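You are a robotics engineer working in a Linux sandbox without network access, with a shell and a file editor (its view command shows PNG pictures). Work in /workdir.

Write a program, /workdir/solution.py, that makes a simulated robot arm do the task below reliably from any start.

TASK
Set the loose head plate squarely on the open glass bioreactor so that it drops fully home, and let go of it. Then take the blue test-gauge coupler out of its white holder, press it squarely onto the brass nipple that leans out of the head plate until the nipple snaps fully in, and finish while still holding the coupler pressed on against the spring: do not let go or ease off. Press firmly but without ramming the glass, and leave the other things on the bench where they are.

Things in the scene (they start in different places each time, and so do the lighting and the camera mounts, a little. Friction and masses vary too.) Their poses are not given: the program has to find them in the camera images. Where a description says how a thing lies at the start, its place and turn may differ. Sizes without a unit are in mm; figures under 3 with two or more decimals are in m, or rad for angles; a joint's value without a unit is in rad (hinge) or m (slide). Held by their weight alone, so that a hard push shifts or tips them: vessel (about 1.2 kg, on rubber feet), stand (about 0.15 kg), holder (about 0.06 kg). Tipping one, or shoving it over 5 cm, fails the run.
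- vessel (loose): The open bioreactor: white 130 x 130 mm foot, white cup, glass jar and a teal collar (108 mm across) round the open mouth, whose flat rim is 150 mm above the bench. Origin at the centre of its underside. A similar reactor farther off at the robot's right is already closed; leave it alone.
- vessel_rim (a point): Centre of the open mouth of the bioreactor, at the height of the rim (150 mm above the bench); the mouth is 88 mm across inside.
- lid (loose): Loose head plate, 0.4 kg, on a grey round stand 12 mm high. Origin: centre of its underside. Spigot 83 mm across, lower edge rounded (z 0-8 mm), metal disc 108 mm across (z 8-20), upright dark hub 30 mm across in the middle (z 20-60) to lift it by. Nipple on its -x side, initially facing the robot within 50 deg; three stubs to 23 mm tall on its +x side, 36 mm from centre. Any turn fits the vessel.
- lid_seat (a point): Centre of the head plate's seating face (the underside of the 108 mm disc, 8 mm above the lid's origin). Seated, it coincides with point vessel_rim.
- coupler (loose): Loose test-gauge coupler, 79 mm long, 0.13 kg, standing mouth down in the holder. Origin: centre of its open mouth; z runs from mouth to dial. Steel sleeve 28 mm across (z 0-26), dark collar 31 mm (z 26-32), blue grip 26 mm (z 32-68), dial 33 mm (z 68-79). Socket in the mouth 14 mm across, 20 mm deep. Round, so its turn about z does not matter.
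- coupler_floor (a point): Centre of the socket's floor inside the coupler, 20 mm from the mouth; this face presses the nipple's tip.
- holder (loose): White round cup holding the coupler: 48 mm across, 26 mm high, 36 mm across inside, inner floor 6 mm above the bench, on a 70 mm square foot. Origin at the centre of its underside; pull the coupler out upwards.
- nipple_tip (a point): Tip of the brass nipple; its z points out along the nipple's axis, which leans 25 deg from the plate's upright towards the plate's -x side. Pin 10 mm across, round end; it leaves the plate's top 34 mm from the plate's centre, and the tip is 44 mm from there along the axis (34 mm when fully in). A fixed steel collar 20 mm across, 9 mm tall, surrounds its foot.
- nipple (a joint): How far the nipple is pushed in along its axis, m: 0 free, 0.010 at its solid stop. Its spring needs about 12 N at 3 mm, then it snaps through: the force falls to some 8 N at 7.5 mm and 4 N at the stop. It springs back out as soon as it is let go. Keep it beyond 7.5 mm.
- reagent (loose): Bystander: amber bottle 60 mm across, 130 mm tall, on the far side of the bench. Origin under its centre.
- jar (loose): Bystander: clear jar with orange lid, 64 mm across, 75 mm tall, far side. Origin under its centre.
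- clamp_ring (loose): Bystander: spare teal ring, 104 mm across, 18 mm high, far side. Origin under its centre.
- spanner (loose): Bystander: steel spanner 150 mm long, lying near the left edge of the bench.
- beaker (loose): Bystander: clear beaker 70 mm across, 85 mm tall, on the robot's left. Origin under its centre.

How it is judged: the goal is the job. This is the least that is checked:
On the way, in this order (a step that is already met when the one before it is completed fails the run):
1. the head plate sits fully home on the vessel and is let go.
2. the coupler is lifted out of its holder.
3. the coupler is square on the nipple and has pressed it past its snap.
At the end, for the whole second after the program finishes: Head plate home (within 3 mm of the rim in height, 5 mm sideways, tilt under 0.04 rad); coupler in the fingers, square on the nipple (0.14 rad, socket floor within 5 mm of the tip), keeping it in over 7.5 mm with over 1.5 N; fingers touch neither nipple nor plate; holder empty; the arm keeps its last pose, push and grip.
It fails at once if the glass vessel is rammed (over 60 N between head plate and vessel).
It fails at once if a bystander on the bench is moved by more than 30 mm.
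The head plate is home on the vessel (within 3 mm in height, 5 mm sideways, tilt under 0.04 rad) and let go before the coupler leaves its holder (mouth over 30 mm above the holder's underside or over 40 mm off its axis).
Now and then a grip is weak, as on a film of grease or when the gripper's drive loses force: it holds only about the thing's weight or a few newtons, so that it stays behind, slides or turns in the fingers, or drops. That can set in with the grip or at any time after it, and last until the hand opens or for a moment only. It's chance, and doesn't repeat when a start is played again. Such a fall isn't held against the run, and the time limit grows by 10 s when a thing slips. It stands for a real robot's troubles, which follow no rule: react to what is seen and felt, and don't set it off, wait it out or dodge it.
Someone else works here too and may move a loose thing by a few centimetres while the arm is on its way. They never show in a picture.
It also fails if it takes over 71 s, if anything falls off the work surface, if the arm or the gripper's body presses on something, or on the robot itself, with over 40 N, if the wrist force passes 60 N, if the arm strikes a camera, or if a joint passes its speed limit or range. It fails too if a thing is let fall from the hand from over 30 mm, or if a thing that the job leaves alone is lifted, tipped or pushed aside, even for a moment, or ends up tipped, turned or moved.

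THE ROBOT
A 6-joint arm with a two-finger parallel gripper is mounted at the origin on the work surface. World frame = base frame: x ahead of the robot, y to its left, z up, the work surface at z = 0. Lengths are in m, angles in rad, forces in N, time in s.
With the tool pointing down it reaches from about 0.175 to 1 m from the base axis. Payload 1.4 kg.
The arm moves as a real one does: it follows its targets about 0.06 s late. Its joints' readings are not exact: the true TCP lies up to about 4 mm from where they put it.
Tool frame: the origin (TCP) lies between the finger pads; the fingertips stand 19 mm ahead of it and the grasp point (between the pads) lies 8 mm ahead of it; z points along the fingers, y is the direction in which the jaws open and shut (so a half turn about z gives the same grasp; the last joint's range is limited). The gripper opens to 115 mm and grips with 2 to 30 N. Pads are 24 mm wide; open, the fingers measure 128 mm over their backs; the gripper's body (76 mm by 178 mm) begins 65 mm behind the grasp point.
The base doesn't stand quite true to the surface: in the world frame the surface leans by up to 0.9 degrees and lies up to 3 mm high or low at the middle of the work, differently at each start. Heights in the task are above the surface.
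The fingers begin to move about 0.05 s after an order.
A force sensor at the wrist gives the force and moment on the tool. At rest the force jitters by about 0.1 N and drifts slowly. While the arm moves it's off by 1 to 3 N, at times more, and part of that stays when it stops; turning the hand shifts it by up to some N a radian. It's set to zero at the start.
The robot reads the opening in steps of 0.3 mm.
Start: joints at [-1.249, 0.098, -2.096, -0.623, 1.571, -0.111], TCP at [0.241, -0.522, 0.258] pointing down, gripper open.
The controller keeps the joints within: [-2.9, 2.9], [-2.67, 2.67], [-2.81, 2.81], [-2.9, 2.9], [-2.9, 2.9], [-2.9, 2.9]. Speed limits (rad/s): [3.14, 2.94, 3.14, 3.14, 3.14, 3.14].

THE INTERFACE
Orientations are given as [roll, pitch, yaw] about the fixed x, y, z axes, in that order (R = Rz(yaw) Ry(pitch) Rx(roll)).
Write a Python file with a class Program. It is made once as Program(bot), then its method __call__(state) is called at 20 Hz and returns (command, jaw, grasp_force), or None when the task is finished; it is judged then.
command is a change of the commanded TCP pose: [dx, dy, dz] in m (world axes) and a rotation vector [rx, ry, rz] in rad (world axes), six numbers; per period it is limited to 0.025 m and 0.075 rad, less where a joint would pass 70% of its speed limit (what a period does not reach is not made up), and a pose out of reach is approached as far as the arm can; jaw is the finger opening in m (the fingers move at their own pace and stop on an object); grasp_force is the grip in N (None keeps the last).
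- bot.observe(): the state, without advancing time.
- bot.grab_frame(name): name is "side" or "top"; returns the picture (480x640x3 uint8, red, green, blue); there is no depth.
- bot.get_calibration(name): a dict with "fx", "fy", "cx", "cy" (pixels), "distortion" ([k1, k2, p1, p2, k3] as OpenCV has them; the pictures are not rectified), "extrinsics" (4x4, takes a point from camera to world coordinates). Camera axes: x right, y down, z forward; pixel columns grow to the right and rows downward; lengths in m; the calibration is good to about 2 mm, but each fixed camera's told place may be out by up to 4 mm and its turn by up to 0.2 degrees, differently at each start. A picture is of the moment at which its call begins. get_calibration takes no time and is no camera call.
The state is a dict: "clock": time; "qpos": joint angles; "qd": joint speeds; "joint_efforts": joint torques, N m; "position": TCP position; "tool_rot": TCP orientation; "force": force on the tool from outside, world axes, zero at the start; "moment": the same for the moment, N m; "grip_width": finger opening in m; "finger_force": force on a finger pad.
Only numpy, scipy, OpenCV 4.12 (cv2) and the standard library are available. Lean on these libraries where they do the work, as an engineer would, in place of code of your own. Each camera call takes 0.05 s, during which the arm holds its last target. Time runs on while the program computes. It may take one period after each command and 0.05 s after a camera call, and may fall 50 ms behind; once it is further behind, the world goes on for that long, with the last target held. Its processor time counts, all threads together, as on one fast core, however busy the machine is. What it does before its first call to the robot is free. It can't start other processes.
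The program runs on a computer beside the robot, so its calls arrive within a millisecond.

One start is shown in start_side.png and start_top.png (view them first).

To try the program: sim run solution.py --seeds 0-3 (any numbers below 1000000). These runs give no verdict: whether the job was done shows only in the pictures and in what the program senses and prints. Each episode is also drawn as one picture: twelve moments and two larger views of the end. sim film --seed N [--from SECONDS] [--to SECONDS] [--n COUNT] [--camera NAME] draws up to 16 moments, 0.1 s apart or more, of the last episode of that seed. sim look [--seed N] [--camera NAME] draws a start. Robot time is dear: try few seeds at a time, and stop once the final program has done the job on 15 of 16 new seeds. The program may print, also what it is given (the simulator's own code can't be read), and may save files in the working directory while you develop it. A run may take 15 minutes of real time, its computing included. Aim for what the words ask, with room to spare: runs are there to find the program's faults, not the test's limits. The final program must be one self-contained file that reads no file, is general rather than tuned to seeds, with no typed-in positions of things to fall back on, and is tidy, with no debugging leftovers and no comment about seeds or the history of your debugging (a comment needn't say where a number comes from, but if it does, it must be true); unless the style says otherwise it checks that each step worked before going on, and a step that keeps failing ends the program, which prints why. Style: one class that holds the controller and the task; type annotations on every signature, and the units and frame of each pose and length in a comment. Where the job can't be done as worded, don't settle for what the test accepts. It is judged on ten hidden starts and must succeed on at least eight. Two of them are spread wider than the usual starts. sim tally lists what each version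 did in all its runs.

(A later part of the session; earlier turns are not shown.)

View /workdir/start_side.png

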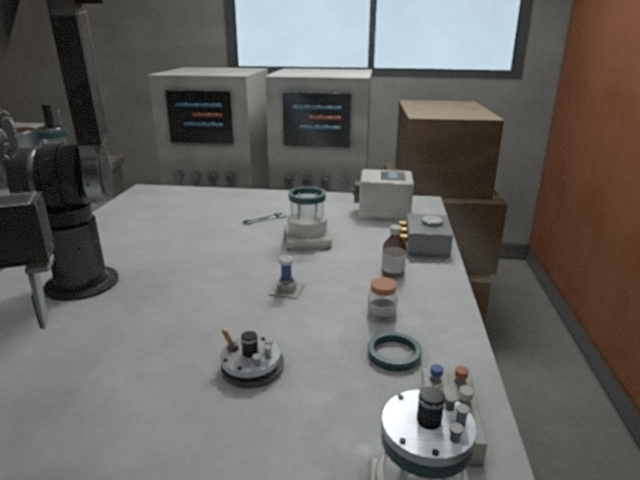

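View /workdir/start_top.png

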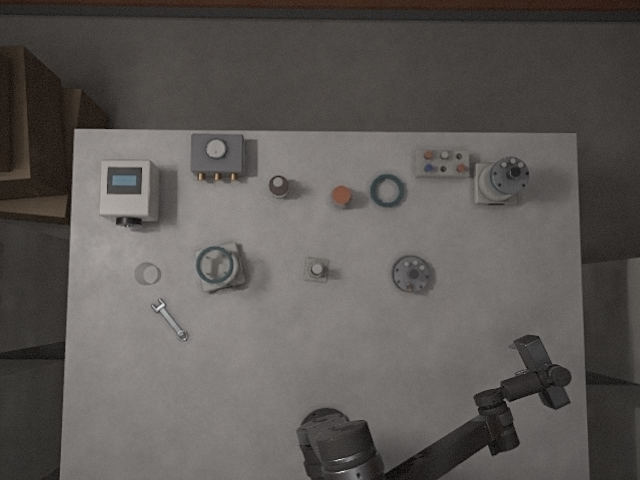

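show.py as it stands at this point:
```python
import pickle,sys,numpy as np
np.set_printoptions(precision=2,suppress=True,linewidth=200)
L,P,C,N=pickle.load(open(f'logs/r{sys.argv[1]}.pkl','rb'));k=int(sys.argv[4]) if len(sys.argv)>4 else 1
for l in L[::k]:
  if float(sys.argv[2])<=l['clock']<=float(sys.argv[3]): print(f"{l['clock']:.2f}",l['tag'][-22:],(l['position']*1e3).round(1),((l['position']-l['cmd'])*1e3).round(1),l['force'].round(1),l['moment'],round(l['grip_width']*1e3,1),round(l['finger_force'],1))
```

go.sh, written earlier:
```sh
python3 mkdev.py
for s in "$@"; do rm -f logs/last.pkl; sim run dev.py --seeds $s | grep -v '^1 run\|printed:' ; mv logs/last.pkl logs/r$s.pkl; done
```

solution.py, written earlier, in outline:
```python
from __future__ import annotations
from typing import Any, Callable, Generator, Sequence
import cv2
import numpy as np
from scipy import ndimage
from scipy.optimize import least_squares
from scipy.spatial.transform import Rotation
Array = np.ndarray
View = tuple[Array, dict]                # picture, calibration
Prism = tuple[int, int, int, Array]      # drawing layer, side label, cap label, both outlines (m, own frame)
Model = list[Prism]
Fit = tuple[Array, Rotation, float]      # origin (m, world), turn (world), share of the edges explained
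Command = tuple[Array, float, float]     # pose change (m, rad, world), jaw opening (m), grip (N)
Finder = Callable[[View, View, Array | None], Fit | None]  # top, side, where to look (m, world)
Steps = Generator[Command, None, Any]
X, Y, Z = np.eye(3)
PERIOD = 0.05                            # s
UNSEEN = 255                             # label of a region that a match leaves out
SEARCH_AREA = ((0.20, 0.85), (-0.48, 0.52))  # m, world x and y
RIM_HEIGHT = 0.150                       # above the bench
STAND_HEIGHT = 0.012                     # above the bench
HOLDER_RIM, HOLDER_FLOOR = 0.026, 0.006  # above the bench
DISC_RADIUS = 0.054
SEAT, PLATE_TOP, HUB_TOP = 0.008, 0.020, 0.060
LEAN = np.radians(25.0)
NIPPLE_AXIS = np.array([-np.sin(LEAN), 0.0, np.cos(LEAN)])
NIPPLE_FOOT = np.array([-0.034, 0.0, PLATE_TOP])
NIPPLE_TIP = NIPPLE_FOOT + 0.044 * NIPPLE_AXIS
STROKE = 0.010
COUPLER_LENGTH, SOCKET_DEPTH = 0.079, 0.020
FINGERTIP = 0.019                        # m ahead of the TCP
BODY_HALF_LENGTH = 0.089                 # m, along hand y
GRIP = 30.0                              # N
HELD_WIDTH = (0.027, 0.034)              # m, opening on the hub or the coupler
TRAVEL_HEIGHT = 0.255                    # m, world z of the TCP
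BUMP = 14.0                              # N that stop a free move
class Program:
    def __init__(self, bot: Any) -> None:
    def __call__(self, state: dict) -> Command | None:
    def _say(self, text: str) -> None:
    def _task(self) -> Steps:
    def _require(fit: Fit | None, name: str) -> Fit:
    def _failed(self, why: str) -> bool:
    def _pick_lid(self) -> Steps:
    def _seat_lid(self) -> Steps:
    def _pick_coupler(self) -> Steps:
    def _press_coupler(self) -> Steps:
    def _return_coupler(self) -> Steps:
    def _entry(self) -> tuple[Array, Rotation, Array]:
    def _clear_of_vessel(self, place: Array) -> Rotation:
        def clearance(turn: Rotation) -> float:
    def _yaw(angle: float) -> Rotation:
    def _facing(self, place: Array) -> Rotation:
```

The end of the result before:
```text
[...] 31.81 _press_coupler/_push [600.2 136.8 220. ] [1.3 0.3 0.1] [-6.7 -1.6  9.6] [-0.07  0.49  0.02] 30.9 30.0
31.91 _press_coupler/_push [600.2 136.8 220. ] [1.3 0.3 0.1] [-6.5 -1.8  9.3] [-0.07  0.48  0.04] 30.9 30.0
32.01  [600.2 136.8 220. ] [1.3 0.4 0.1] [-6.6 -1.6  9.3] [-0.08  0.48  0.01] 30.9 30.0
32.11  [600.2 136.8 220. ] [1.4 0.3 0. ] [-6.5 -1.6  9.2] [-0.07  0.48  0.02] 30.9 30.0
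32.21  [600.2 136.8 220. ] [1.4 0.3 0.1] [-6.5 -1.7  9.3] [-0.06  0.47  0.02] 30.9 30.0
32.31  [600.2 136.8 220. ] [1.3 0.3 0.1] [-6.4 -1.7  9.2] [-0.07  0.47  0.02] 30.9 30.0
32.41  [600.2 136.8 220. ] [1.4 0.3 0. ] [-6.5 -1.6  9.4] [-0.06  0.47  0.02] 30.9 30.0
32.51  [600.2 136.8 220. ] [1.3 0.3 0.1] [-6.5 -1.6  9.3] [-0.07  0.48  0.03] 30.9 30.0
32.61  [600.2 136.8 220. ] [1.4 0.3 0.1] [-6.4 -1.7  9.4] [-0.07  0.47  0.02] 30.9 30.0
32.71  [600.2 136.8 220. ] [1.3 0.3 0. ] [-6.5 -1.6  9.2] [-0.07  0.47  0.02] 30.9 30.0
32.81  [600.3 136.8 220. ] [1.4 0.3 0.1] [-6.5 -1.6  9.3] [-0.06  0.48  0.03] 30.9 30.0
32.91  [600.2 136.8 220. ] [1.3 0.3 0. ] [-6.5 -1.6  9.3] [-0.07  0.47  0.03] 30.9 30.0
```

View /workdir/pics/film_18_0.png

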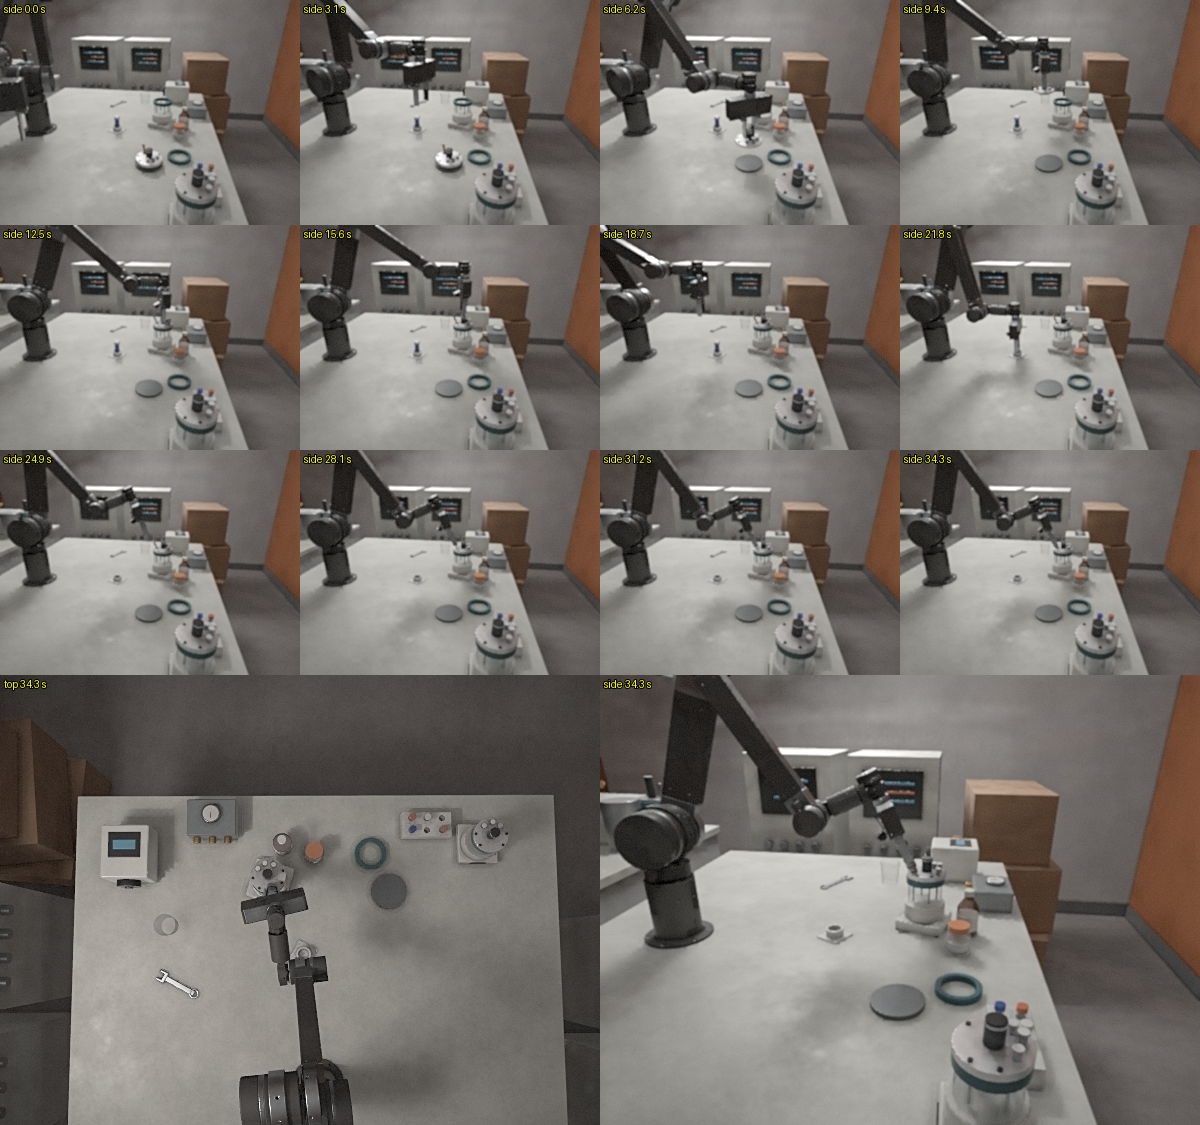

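```bash
cd /workdir; bash go.sh 1 4 5 9 | grep -v "DBG best"; for s in 1 4 5 9; do python3 - $s <<'E'
import pickle,sys
L=pickle.load(open(f'logs/r{sys.argv[1]}.pkl','rb'))[0];o=[];p=None
for l in L:
    k=(round(l['grip_width']*1e3,1),round(l['finger_force']/4))
    if k!=p and 25<k[0]<33:o.append(f"{l['clock']:.2f}:{k[0]}/{l['finger_force']:.0f}")
    p=k
print(sys.argv[1],' '.join(o))
E
done
```

```text
seed 1: ran (35.14 s, 1.44 s of it while the program computed)
  peaks (forces smoothed over 0.04 s; joint_speed as a share of its limit): {'wrist_N': 15.06, 'joint_speed': 0.41}
      3.6 s  DBG register [-2.5  7.   0. ] 0.86
      5.2 s  DBG moved? lid [-0.  -0.   0.4] 0.73 0.70
      9.8 s  DBG register [-3.4  7.8  0. ] 0.69
     11.0 s  DBG moved? vessel [-0.2 -0.1  0.2] 0.65 0.54
     14.4 s  DBG seat [ 0.4 -0.5  1. ]
     17.4 s  DBG register [-2.8  7.7  0. ] 0.81
     17.4 s  DBG gap 1.0212951842698825 touch [ 0.7 -0.6 -4.1] lid-vessel [ 0.4 -0.6 -8. ] lid-tcp [ -0.3  -0.1 -46.7] yaw -0.0720480173695418
     17.4 s  head plate is home
     19.1 s  DBG register [-3.6  7.3  0. ] 0.87
     20.6 s  DBG moved? coupler [-40.  -10.   -2.6] 0.22 0.37
     23.5 s  DBG holder [0.3 0.2 3.1]
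     23.7 s  DBG mouth 0.03967327007233671 width 0.029841999999999997
     26.3 s  DBG register [-3.5  7.7  0. ] 0.75
     26.3 s  DBG relook [0.7 1.3 0. ] tilted offset change [0.1 0.4 0. ]
     29.6 s  DBG entered [  1.   -0.4 -21.3]
     32.2 s  DBG pressed [  1.9  -0.5 -32.3]
     32.8 s  coupler is pressed on and held
seed 1 drawn, picture: /workdir/pics/film_19_1.png
seed 4: ran (35.43 s, 0.97 s of it while the program computed)
  peaks (forces smoothed over 0.04 s; joint_speed as a share of its limit): {'wrist_N': 15.5, 'joint_speed': 0.4}
      3.2 s  DBG register [-2.  -1.7  0. ] 0.74
      4.7 s  DBG moved? lid [0. 0. 0.] 0.79 0.75
      9.3 s  DBG register [-3.8 -0.9  0. ] 0.69
     10.7 s  DBG moved? vessel [ 0.2  0.1 -0.3] 0.72 0.44
     13.5 s  DBG seat [ 0.2 -0.5  3. ]
     16.9 s  DBG register [-4.1 -1.1  0. ] 0.74
     16.9 s  DBG gap 1.831675115463588 touch [ 0.4 -0.6 -6.4] lid-vessel [-0.8 -1.4 -8. ] lid-tcp [ -1.2  -0.9 -44.5] yaw -0.09610494045003252
     16.9 s  head plate is home
     18.9 s  DBG register [-3.6 -1.   0. ] 0.80
     20.2 s  DBG moved? coupler [0.  0.  0.1] 0.58 0.53
     23.0 s  DBG holder [0.8 0.2 5.8]
     23.2 s  DBG mouth 0.03941757363883175 width 0.030188999999999997
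     26.1 s  DBG register [-4.8 -0.4  0. ] 0.72
     26.1 s  DBG relook [-1.3  1.   0. ] tilted offset change [-1.3  0.5  0. ]
     29.4 s  DBG entered [  1.   -0.3 -22.4]
     32.4 s  DBG pressed [  2.4   0.1 -33.5]
     33.1 s  coupler is pressed on and held
seed 4 drawn, picture: /workdir/pics/film_20_4.png
seed 5: ran (35.01 s, 1.01 s of it while the program computed)
  peaks (forces smoothed over 0.04 s; joint_speed as a share of its limit): {'wrist_N': 16.19, 'joint_speed': 0.44}
      3.2 s  DBG register [0.1 0.7 0. ] 0.71
      4.7 s  DBG moved? lid [0.1 0.  0.1] 0.72 0.69
      9.3 s  DBG register [-1.2  1.6  0. ] 0.70
     10.6 s  DBG moved? vessel [0. 0. 0.] 0.77 0.64
     13.1 s  DBG seat [ 0.6 -0.7  1.8]
     16.5 s  DBG register [-1.4  1.3  0. ] 0.81
     16.5 s  DBG gap 0.9629712705049587 touch [ 0.4 -0.5 -9.4] lid-vessel [-0.3 -0.6 -8. ] lid-tcp [ -0.7  -0.1 -41.5] yaw 0.4064040328847774
     16.5 s  head plate is home
     18.1 s  DBG register [-1.2  0.9  0. ] 0.77
     19.5 s  DBG moved? coupler [ 0.2  0.  -0.5] 0.63 0.60
     22.6 s  DBG holder [0.5 0.3 0.8]
     22.8 s  DBG mouth 0.039341191616976905 width 0.030188999999999997
     25.5 s  DBG register [-1.5  1.3  0. ] 0.64
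     25.5 s  DBG relook [-0.4  0.8  0. ] tilted offset change [-0.3  0.4  0. ]
     29.3 s  DBG entered [  3.9  -0.6 -22.7]
     32.2 s  DBG pressed [  4.5  -0.8 -32.8]
     32.7 s  coupler is pressed on and held
seed 5 drawn, picture: /workdir/pics/film_21_5.png
seed 9: ran (49.5 s, 1.85 s of it while the program computed)
  peaks (forces smoothed over 0.04 s; joint_speed as a share of its limit): {'wrist_N': 14.56, 'joint_speed': 0.34}; upsets: ['vessel was moved 22 mm at 11.0 s']
      2.5 s  DBG register [4.8 0.7 0. ] 0.83
      4.0 s  DBG moved? lid [0. 0. 0.] 0.68 0.64
      8.9 s  DBG register [6.  1.2 0. ] 0.74
     10.1 s  DBG moved? vessel [ 0.3  0.  -0.1] 0.79 0.72
     12.6 s  DBG seat [0.6 0.3 7. ]
     16.1 s  DBG register [5.9 1.  0. ] 0.73
     16.1 s  DBG gap 11.145790265136736 touch [ 0.6  0.2 -1.7] lid-vessel [-10.3  -5.5  -8. ] lid-tcp [-10.9  -5.6 -49.2] yaw 1.1017332362131513
     16.1 s  the head plate is not home
     17.4 s  DBG register [6.1 1.1 0. ] 0.76
     19.1 s  DBG moved? lid [ 2.2  0.2 -7.8] 0.25 0.24
     22.4 s  DBG register [6.  1.2 0. ] 0.68
     23.6 s  DBG register [6.2 1.5 0. ] 0.63
     25.0 s  DBG moved? vessel [-0.1 -0.  -0.3] 0.78 0.64
     26.8 s  DBG seat [ 0.2  0.1 12.5]
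     31.1 s  DBG register [6.  1.1 0. ] 0.72
     31.1 s  DBG gap 0.294263212107404 touch [-0.3  0.  -9.6] lid-vessel [ 1.  -0.3 -8. ] lid-tcp [  1.3  -0.3 -40.7] yaw -0.4132035811488479
     31.1 s  head plate is home
     32.8 s  DBG register [5.5 1.2 0. ] 0.78
     34.1 s  DBG moved? coupler [0.1 0.  0.3] 0.77 0.70
     37.2 s  DBG holder [ 0.6 -0.3  2.3]
     37.4 s  DBG mouth 0.03960847451758091 width 0.029841999999999997
     40.2 s  DBG register [5.7 0.4 0. ] 0.70
     40.2 s  DBG relook [ 0.3 -0.1  0. ] tilted offset change [ 0.2 -0.7  0. ]
     43.4 s  DBG entered [  1.1  -0.2 -18.9]
     46.2 s  DBG pressed [  1.    0.4 -29.8]
     47.2 s  coupler is pressed on and held
seed 9 drawn, picture: /workdir/pics/film_22_9.png
1 6.62:29.5/26 13.03:29.5/30 23.67:30.2/30 23.72:29.8/30 29.84:30.2/30
4 6.13:29.5/27 12.64:29.5/30 23.12:30.2/29
5 6.12:29.5/27 22.77:30.2/30 28.86:30.2/30 29.01:30.2/30 29.51:30.2/30 31.26:30.2/30 31.46:30.2/30
9 5.42:29.5/27 20.49:29.5/29 37.39:30.2/30 37.44:29.8/30 37.54:30.2/22 37.59:30.9/6 37.64:31.2/5 37.69:30.5/30
```

```bash
cd /workdir; python3 show.py 9 37.2 38; python3 show.py 5 27 32.5 2; python3 show.py 9 10.7 12.7 2; cat > pp.py <<'E'
import pickle,sys,cv2,numpy as np
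from solution import Program
T=[]
for s in sys.argv[1:]:
    L,P,C,N=pickle.load(open(f'logs/r{s}.pkl','rb'));n,im,st=[p for p in P if p[0]=='side'][-1]
    uv=Program._project(C['side'],st['position']);T.append(cv2.resize(cv2.getRectSubPix(im,(90,120),tuple(uv)),(450,600),interpolation=2))
while len(T)%3:T.append(T[0]*0)
cv2.imwrite('z.png',np.vstack([np.hstack(T[i:i+3]) for i in range(0,len(T),3)])[...,::-1])
E
python3 pp.py 0 1 4 5 9
```

View /workdir/z.png

```text
37.24 _pick_coupler/_touch [503.1 -33.2  47.6] [ 0.7 -0.4 -0.3] [-0.2  0.1  0.1] [ 0.01 -0.03 -0.01] 38.9 0.0
37.29 coupler/_set_jaw/_wait [502.8 -33.2  47.7] [ 0.4 -0.3 -0.2] [-0.2  0.5 -0. ] [ 0.01 -0.   -0.01] 38.9 0.0
37.34 coupler/_set_jaw/_wait [502.6 -33.1  47.9] [ 0.2 -0.3 -0. ] [-0.2  0.2 -0. ] [ 0.02 -0.01 -0.  ] 35.4 0.0
37.39 coupler/_set_jaw/_wait [502.5 -33.1  48. ] [ 0.1 -0.2  0.1] [ 0.   0.4 -0.8] [ 0.01 -0.04 -0.  ] 30.2 30.2
37.44 coupler/_set_jaw/_wait [502.4 -33.   47.9] [ 0.  -0.2  0. ] [ 0.1  0.3 -0.5] [-0.   -0.05 -0.  ] 29.8 30.0
37.49 ck_coupler/_rise/_move [502.4 -33.   47.9] [ 0.  -0.2 -0.1] [ 0.1  0.2 -0.8] [-0.01 -0.05 -0.01] 29.8 30.0
37.54 ck_coupler/_rise/_move [502.3 -33.   48. ] [-0.1 -0.2 -1. ] [-0.   0.1 -1.1] [-0.02 -0.05  0.  ] 30.2 22.5
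37.59 ck_coupler/_rise/_move [502.  -33.   48.3] [-0.4 -0.1 -2.9] [-0.2  0.1 -1.3] [-0.03 -0.03  0.  ] 30.9 6.0
37.64 ck_coupler/_rise/_move [501.6 -32.9  49.7] [-0.8 -0.1 -5.6] [-0.   0.4 -1.5] [ 0.03 -0.03 -0.  ] 31.2 4.9
37.69 ck_coupler/_rise/_move [501.  -32.8  52.6] [-1.4  0.1 -8.7] [-0.2  0.  -2.7] [-0. -0. -0.] 30.5 30.0
37.74 ck_coupler/_rise/_move [500.5 -32.7  57.7] [ -1.9   0.2 -11.7] [-0.6  0.7 -2.8] [ 0.   -0.01 -0.  ] 30.5 30.0
37.79 ck_coupler/_rise/_move [500.2 -32.6  65.1] [ -2.1   0.2 -14.3] [-0.2  0.7 -2.9] [-0.   -0.01 -0.  ] 30.5 30.0
37.84 ck_coupler/_rise/_move [500.1 -32.6  74.9] [ -2.2   0.2 -16.5] [ 0.2  0.1 -3.1] [-0.   -0.02 -0.  ] 30.5 30.0
37.89 ck_coupler/_rise/_move [500.1 -32.6  86.7] [ -2.2   0.2 -18.2] [-0.6  0.6 -2. ] [-0.   -0.03  0.01] 30.5 30.0
37.94 ck_coupler/_rise/_move [499.9 -32.6 100.2] [ -2.5   0.3 -19.5] [-0.1  0.4 -2.4] [ 0.01 -0.01 -0.  ] 30.5 30.0
37.99 ck_coupler/_rise/_move [499.6 -32.5 115.1] [ -2.7   0.4 -20.3] [-0.7  0.3 -2.1] [0.   0.   0.01] 30.5 30.0
27.01 _press_coupler/_push [ 346.9 -127.1  238.6] [ 3.2 -1.7  3.7] [-0.3 -0.  -1.5] [0.09 0.33 0.02] 30.2 30.2
27.11 _press_coupler/_push [ 347.6 -127.4  237.4] [ 3.3 -1.8  3.7] [-0.5 -0.  -0.9] [0.11 0.36 0.01] 30.2 30.1
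27.21 _press_coupler/_push [ 348.2 -127.5  236.1] [ 3.6 -1.8  3.2] [-1.1  0.3 -0.7] [0.13 0.41 0.01] 30.2 30.1
27.31 _press_coupler/_push [ 348.4 -127.6  235.2] [ 3.3 -1.7  3.4] [-1.3  0.2 -1.1] [0.16 0.47 0.01] 30.2 30.1
27.41 _press_coupler/_push [ 349.  -127.9  234.8] [ 3.4 -1.8  4.1] [-1.2 -0.  -1. ] [0.15 0.46 0.02] 30.2 30.1
27.51 _press_coupler/_push [ 349.4 -128.   233.3] [ 3.3 -1.8  3.8] [-2.3  0.5 -1.1] [0.22 0.67 0.01] 30.2 30.1
27.61 _press_coupler/_push [ 349.9 -128.2  231.8] [ 3.4 -1.8  3.4] [-2.7  0.5 -2.1] [0.27 0.81 0.01] 30.2 30.1
27.71 _press_coupler/_push [ 350.3 -128.4  230.7] [ 3.4 -1.8  3.5] [-3.2  0.6 -2. ] [0.27 0.89 0.  ] 30.2 30.1
27.81 _press_coupler/_push [ 350.8 -128.6  229.5] [ 3.6 -1.9  3.6] [-3.3  0.6 -2.4] [ 0.28  0.93 -0.01] 30.2 30.1
27.91 _press_coupler/_push [ 351.3 -128.8  228.4] [ 3.7 -1.9  3.8] [-3.4  0.7 -2.2] [ 0.28  0.95 -0.01] 30.2 30.1
28.01 _press_coupler/_push [ 351.8 -129.   227.2] [ 3.9 -2.   3.8] [-3.3  0.6 -2. ] [ 0.27  0.93 -0.  ] 30.2 30.1
28.11 _press_coupler/_push [ 352.3 -129.1  226. ] [ 4.  -2.   3.9] [-3.1  0.6 -2.1] [0.28 0.89 0.  ] 30.2 30.1
28.21 _press_coupler/_push [ 352.7 -129.3  224.8] [ 4.1 -2.   4. ] [-3.2  0.8 -2.1] [0.27 0.89 0.  ] 30.2 30.1
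28.31 _press_coupler/_push [ 353.2 -129.5  223.7] [ 4.2 -2.1  4.1] [-2.6  0.6 -2.2] [0.26 0.83 0.01] 30.2 30.1
28.41 _press_coupler/_push [ 353.7 -129.6  222.4] [ 4.2 -2.1  4.2] [-2.2  0.5 -1.8] [0.24 0.72 0.02] 30.2 30.1
28.51 _press_coupler/_push [ 354.1 -129.8  221.1] [ 4.2 -2.1  4.2] [-1.8  0.3 -1.7] [0.19 0.58 0.01] 30.2 30.2
28.61 _press_coupler/_push [ 354.6 -129.9  219.8] [ 4.2 -2.   4.2] [-1.  -0.1 -1.4] [0.15 0.42 0.02] 30.2 30.2
28.71 _press_coupler/_push [ 355.  -130.1  218.4] [ 4.  -1.9  4.1] [-0.6 -0.3 -1.4] [0.1  0.34 0.  ] 30.2 30.2
28.81 _press_coupler/_push [ 355.5 -130.2  217.3] [ 4.2 -2.   3.7] [-3.3  0.8  4. ] [0.13 0.38 0.02] 30.2 30.0
28.91 _press_coupler/_push [ 355.6 -130.3  216.8] [ 4.3 -2.   3. ] [-2.8  0.6  6.1] [0.05 0.18 0.02] 30.2 30.0
29.01 _press_coupler/_push [ 355.6 -130.3  217.1] [ 4.4 -2.1  3.2] [-3.4  1.   4.6] [0.13 0.38 0.02] 30.2 30.0
29.11 _press_coupler/_push [ 355.5 -130.2  217.2] [ 4.3 -2.   3.2] [-2.8  0.4  4.2] [0.08 0.3  0.01] 30.2 30.0
29.21 _press_coupler/_push [ 355.4 -130.2  217.3] [ 4.3 -2.   3.2] [-2.1  0.2  4.3] [0.01 0.19 0.  ] 30.2 30.0
29.31 _press_coupler/_push [ 355.3 -130.1  217.3] [ 4.2 -2.   3.2] [-2.3  0.2  4.1] [0.03 0.21 0.01] 30.2 30.0
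29.41 _press_coupler/_push [ 355.3 -130.1  217.2] [ 3.9 -1.9  3.7] [-2.3  0.3  4.3] [ 0.04  0.23 -0.  ] 30.2 30.0
29.51 _press_coupler/_push [ 355.6 -130.3  216.9] [ 3.9 -1.9  4. ] [-3.6  1.5  5.4] [0.18 0.38 0.04] 30.2 30.0
29.61 _press_coupler/_push [ 355.9 -130.4  216.3] [ 4.1 -2.   3.8] [-4.9  1.7  7. ] [0.22 0.44 0.05] 30.2 29.9
29.71 _press_coupler/_push [ 356.2 -130.5  215.8] [ 4.2 -2.   3.8] [-5.4  2.   7.7] [0.25 0.5  0.06] 30.2 29.9
29.81 _press_coupler/_push [ 356.3 -130.6  215.5] [ 4.2 -2.   3.8] [-5.9  2.2  7.9] [0.27 0.53 0.06] 30.2 29.9
29.91 _press_coupler/_push [ 356.5 -130.6  215.2] [ 4.2 -2.   3.9] [-5.9  2.1  8.3] [0.26 0.53 0.06] 30.2 29.9
30.01 _press_coupler/_push [ 356.6 -130.7  214.9] [ 4.2 -2.   3.9] [-5.8  2.1  8.4] [0.26 0.53 0.05] 30.2 29.9
30.11 _press_coupler/_push [ 356.7 -130.7  214.6] [ 4.2 -2.   3.9] [-5.9  2.4  8.4] [0.27 0.53 0.05] 30.2 29.9
30.21 _press_coupler/_push [ 356.8 -130.7  214.3] [ 4.2 -2.1  3.9] [-5.7  2.2  8.3] [0.25 0.51 0.07] 30.2 29.9
30.31 _press_coupler/_push [ 356.9 -130.8  214. ] [ 4.2 -2.   3.9] [-5.6  2.2  8.3] [0.25 0.51 0.05] 30.2 29.9
30.41 _press_coupler/_push [ 357.1 -130.8  213.7] [ 4.2 -2.   3.9] [-5.6  2.2  8.1] [0.25 0.48 0.05] 30.2 29.9
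30.51 _press_coupler/_push [ 357.2 -130.8  213.3] [ 4.2 -2.   3.9] [-5.3  2.2  7.9] [0.25 0.47 0.05] 30.2 29.9
30.61 _press_coupler/_push [ 357.4 -130.9  213. ] [ 4.2 -2.   3.9] [-4.9  2.   7.8] [0.24 0.44 0.05] 30.2 29.9
30.71 _press_coupler/_push [ 357.5 -130.9  212.6] [ 4.2 -2.   3.9] [-4.7  1.9  7.4] [0.22 0.43 0.05] 30.2 29.9
30.81 _press_coupler/_push [ 357.6 -131.   212.2] [ 4.2 -2.   3.9] [-4.3  1.8  7.1] [0.2  0.4  0.05] 30.2 29.9
30.91 _press_coupler/_push [ 357.8 -131.1  211.8] [ 4.1 -2.   3.9] [-4.   1.5  6.5] [0.19 0.35 0.04] 30.2 30.0
31.01 _press_coupler/_push [ 358.  -131.1  211.3] [ 4.1 -2.   3.8] [-3.5  1.3  6.1] [0.17 0.32 0.04] 30.2 30.0
31.11 _press_coupler/_push [ 358.2 -131.2  210.8] [ 4.1 -2.   3.8] [-3.   1.2  5.4] [0.15 0.26 0.05] 30.2 30.0
31.21 _press_coupler/_push [ 358.4 -131.2  210.2] [ 4.1 -1.9  3.7] [-2.5  0.9  4.7] [0.14 0.22 0.04] 30.2 30.0
31.31 _press_coupler/_push [ 358.6 -131.3  209.6] [ 4.1 -1.9  3.7] [-1.8  0.7  4. ] [0.13 0.19 0.05] 30.2 30.0
31.41 _press_coupler/_push [ 358.9 -131.4  208.8] [ 4.  -1.9  3.6] [-1.3  0.6  2.8] [0.09 0.18 0.04] 30.2 30.0
31.51 _press_coupler/_push [ 359.3 -131.6  208.4] [ 4.2 -2.1  3.8] [-6.1  2.3  8.1] [0.28 0.59 0.06] 30.2 29.9
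31.61 _press_coupler/_push [ 359.5 -131.8  208.2] [ 4.4 -2.2  3.8] [-9.2  3.5 12. ] [0.38 0.83 0.06] 30.2 29.8
31.71 _press_coupler/_push [ 359.6 -131.8  208.3] [ 4.7 -2.4  4.1] [-7.6  2.6 11.3] [0.24 0.62 0.04] 30.2 29.8
31.81 _press_coupler/_push [ 359.7 -131.9  208.4] [ 4.7 -2.4  4.3] [-7.3  2.5 10.5] [0.26 0.65 0.04] 30.2 29.8
31.91 _press_coupler/_push [ 359.7 -131.9  208.4] [ 4.7 -2.4  4.5] [-8.2  3.  11.5] [0.35 0.77 0.05] 30.2 29.8
32.01 _press_coupler/_push [ 359.8 -131.9  208.3] [ 4.9 -2.5  4.5] [-9.3  3.6 12.8] [0.43 0.87 0.08] 30.2 29.8
32.11 _press_coupler/_push [ 359.8 -131.9  208.3] [ 5.1 -2.6  4.6] [-9.6  3.7 12.5] [0.44 0.92 0.08] 30.2 29.8
32.21 _press_coupler/_push [ 359.8 -131.9  208.3] [ 5.2 -2.7  4.7] [-9.   3.4 12.2] [0.39 0.84 0.06] 30.2 29.8
32.31 _press_coupler/_push [ 359.7 -131.9  208.3] [ 5.3 -2.7  4.5] [-8.3  3.  12.7] [0.3  0.67 0.04] 30.2 29.8
32.41 _press_coupler/_push [ 359.6 -131.8  208.4] [ 5.4 -2.7  4.4] [-6.9  2.2 10.7] [0.22 0.58 0.03] 30.2 29.8
10.78 _seat_lid/_push [630.4 241.  219.2] [-0. -0.  1.] [-0.5  0.1 -3.6] [ 0.02 -0.   -0.01] 29.5 30.0
10.88 _seat_lid/_push [630.5 241.1 217.2] [0.1 0.  1.2] [-0.2  0.1 -3.4] [ 0.02 -0.01 -0.01] 29.5 30.0
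10.97 _seat_lid/_push [630.5 241.1 215. ] [0.1 0.  1.2] [-0.4  0.3 -3.4] [ 0.01 -0.01 -0.01] 29.5 30.0
11.07 _seat_lid/_push [630.5 241.1 212.8] [0.1 0.  1.1] [-0.7  0.4 -3.7] [ 0.01 -0.01 -0.01] 29.5 30.0
11.18 _seat_lid/_push [630.5 241.1 210.6] [0.1 0.  1.2] [-0.4  0.3 -3.4] [ 0.02 -0.01 -0.01] 29.5 30.0
11.28 _seat_lid/_push [630.5 241.1 208.5] [0.1 0.  1.1] [-0.3  0.4 -3.6] [ 0.02 -0.01  0.  ] 29.5 30.0
11.38 _seat_lid/_push [630.5 241.1 206.3] [0.1 0.  1.2] [-0.2 -0.  -3.7] [ 0.01 -0.01  0.  ] 29.5 30.0
11.47 _seat_lid/_push [630.5 241.1 204.1] [0.1 0.  1.2] [-0.4 -0.  -3.5] [ 0.02 -0.02 -0.  ] 29.5 30.0
11.57 _seat_lid/_push [630.5 241.1 201.9] [0.1 0.1 1.1] [-0.4 -0.1 -3.5] [ 0.02 -0.    0.01] 29.5 30.0
11.68 _seat_lid/_push [630.5 241.1 199.8] [0.1 0.  1.1] [-0.7  0.2 -3.9] [ 0.01 -0.02 -0.  ] 29.5 30.0
11.78 _seat_lid/_push [631.  241.3 198.2] [0.5 0.2 1.8] [-1.4 -0.2  2.8] [0.16 0.25 0.04] 29.5 30.0
11.88 _seat_lid/_push [631.8 241.5 198.1] [1.4 0.5 1.6] [-1.8 -0.2  6.2] [0.2  0.35 0.03] 29.5 30.0
11.97 _seat_lid/_push [631.7 241.6 198.1] [1.4 0.5 1.4] [-1.9 -0.3  6.2] [0.2  0.36 0.03] 29.5 30.0
12.07 _seat_lid/_push [631.7 241.5 198.1] [1.4 0.5 1.2] [-1.8 -0.2  6.2] [0.2  0.34 0.02] 29.5 30.0
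12.18 _seat_lid/_push [631.7 241.5 198.1] [1.4 0.5 1. ] [-1.2 -0.1  4.8] [0.22 0.25 0.02] 29.5 30.0
12.28 _seat_lid/_push [631.6 241.5 198.1] [1.3 0.5 0.9] [-0.4  0.1  4.5] [0.26 0.08 0.01] 29.5 30.0
12.38 _seat_lid/_push [631.4 241.5 198.1] [1.1 0.4 0.7] [0.6 0.5 4. ] [ 0.31 -0.13 -0.02] 29.5 30.0
12.47 _seat_lid/_push [631.2 241.4 198.1] [0.9 0.4 0.7] [0.7 0.7 3.8] [ 0.32 -0.19 -0.04] 29.5 30.0
12.57 _seat_lid/_push [631.  241.4 198.1] [0.8 0.3 0.6] [0.9 0.6 3.7] [ 0.33 -0.18 -0.04] 29.5 30.0
12.68 eat_lid/_set_jaw/_wait [630.9 241.3 198.1] [0.6 0.3 0.5] [0.8 0.6 3.9] [ 0.37 -0.19 -0.04] 29.5 30.0
```

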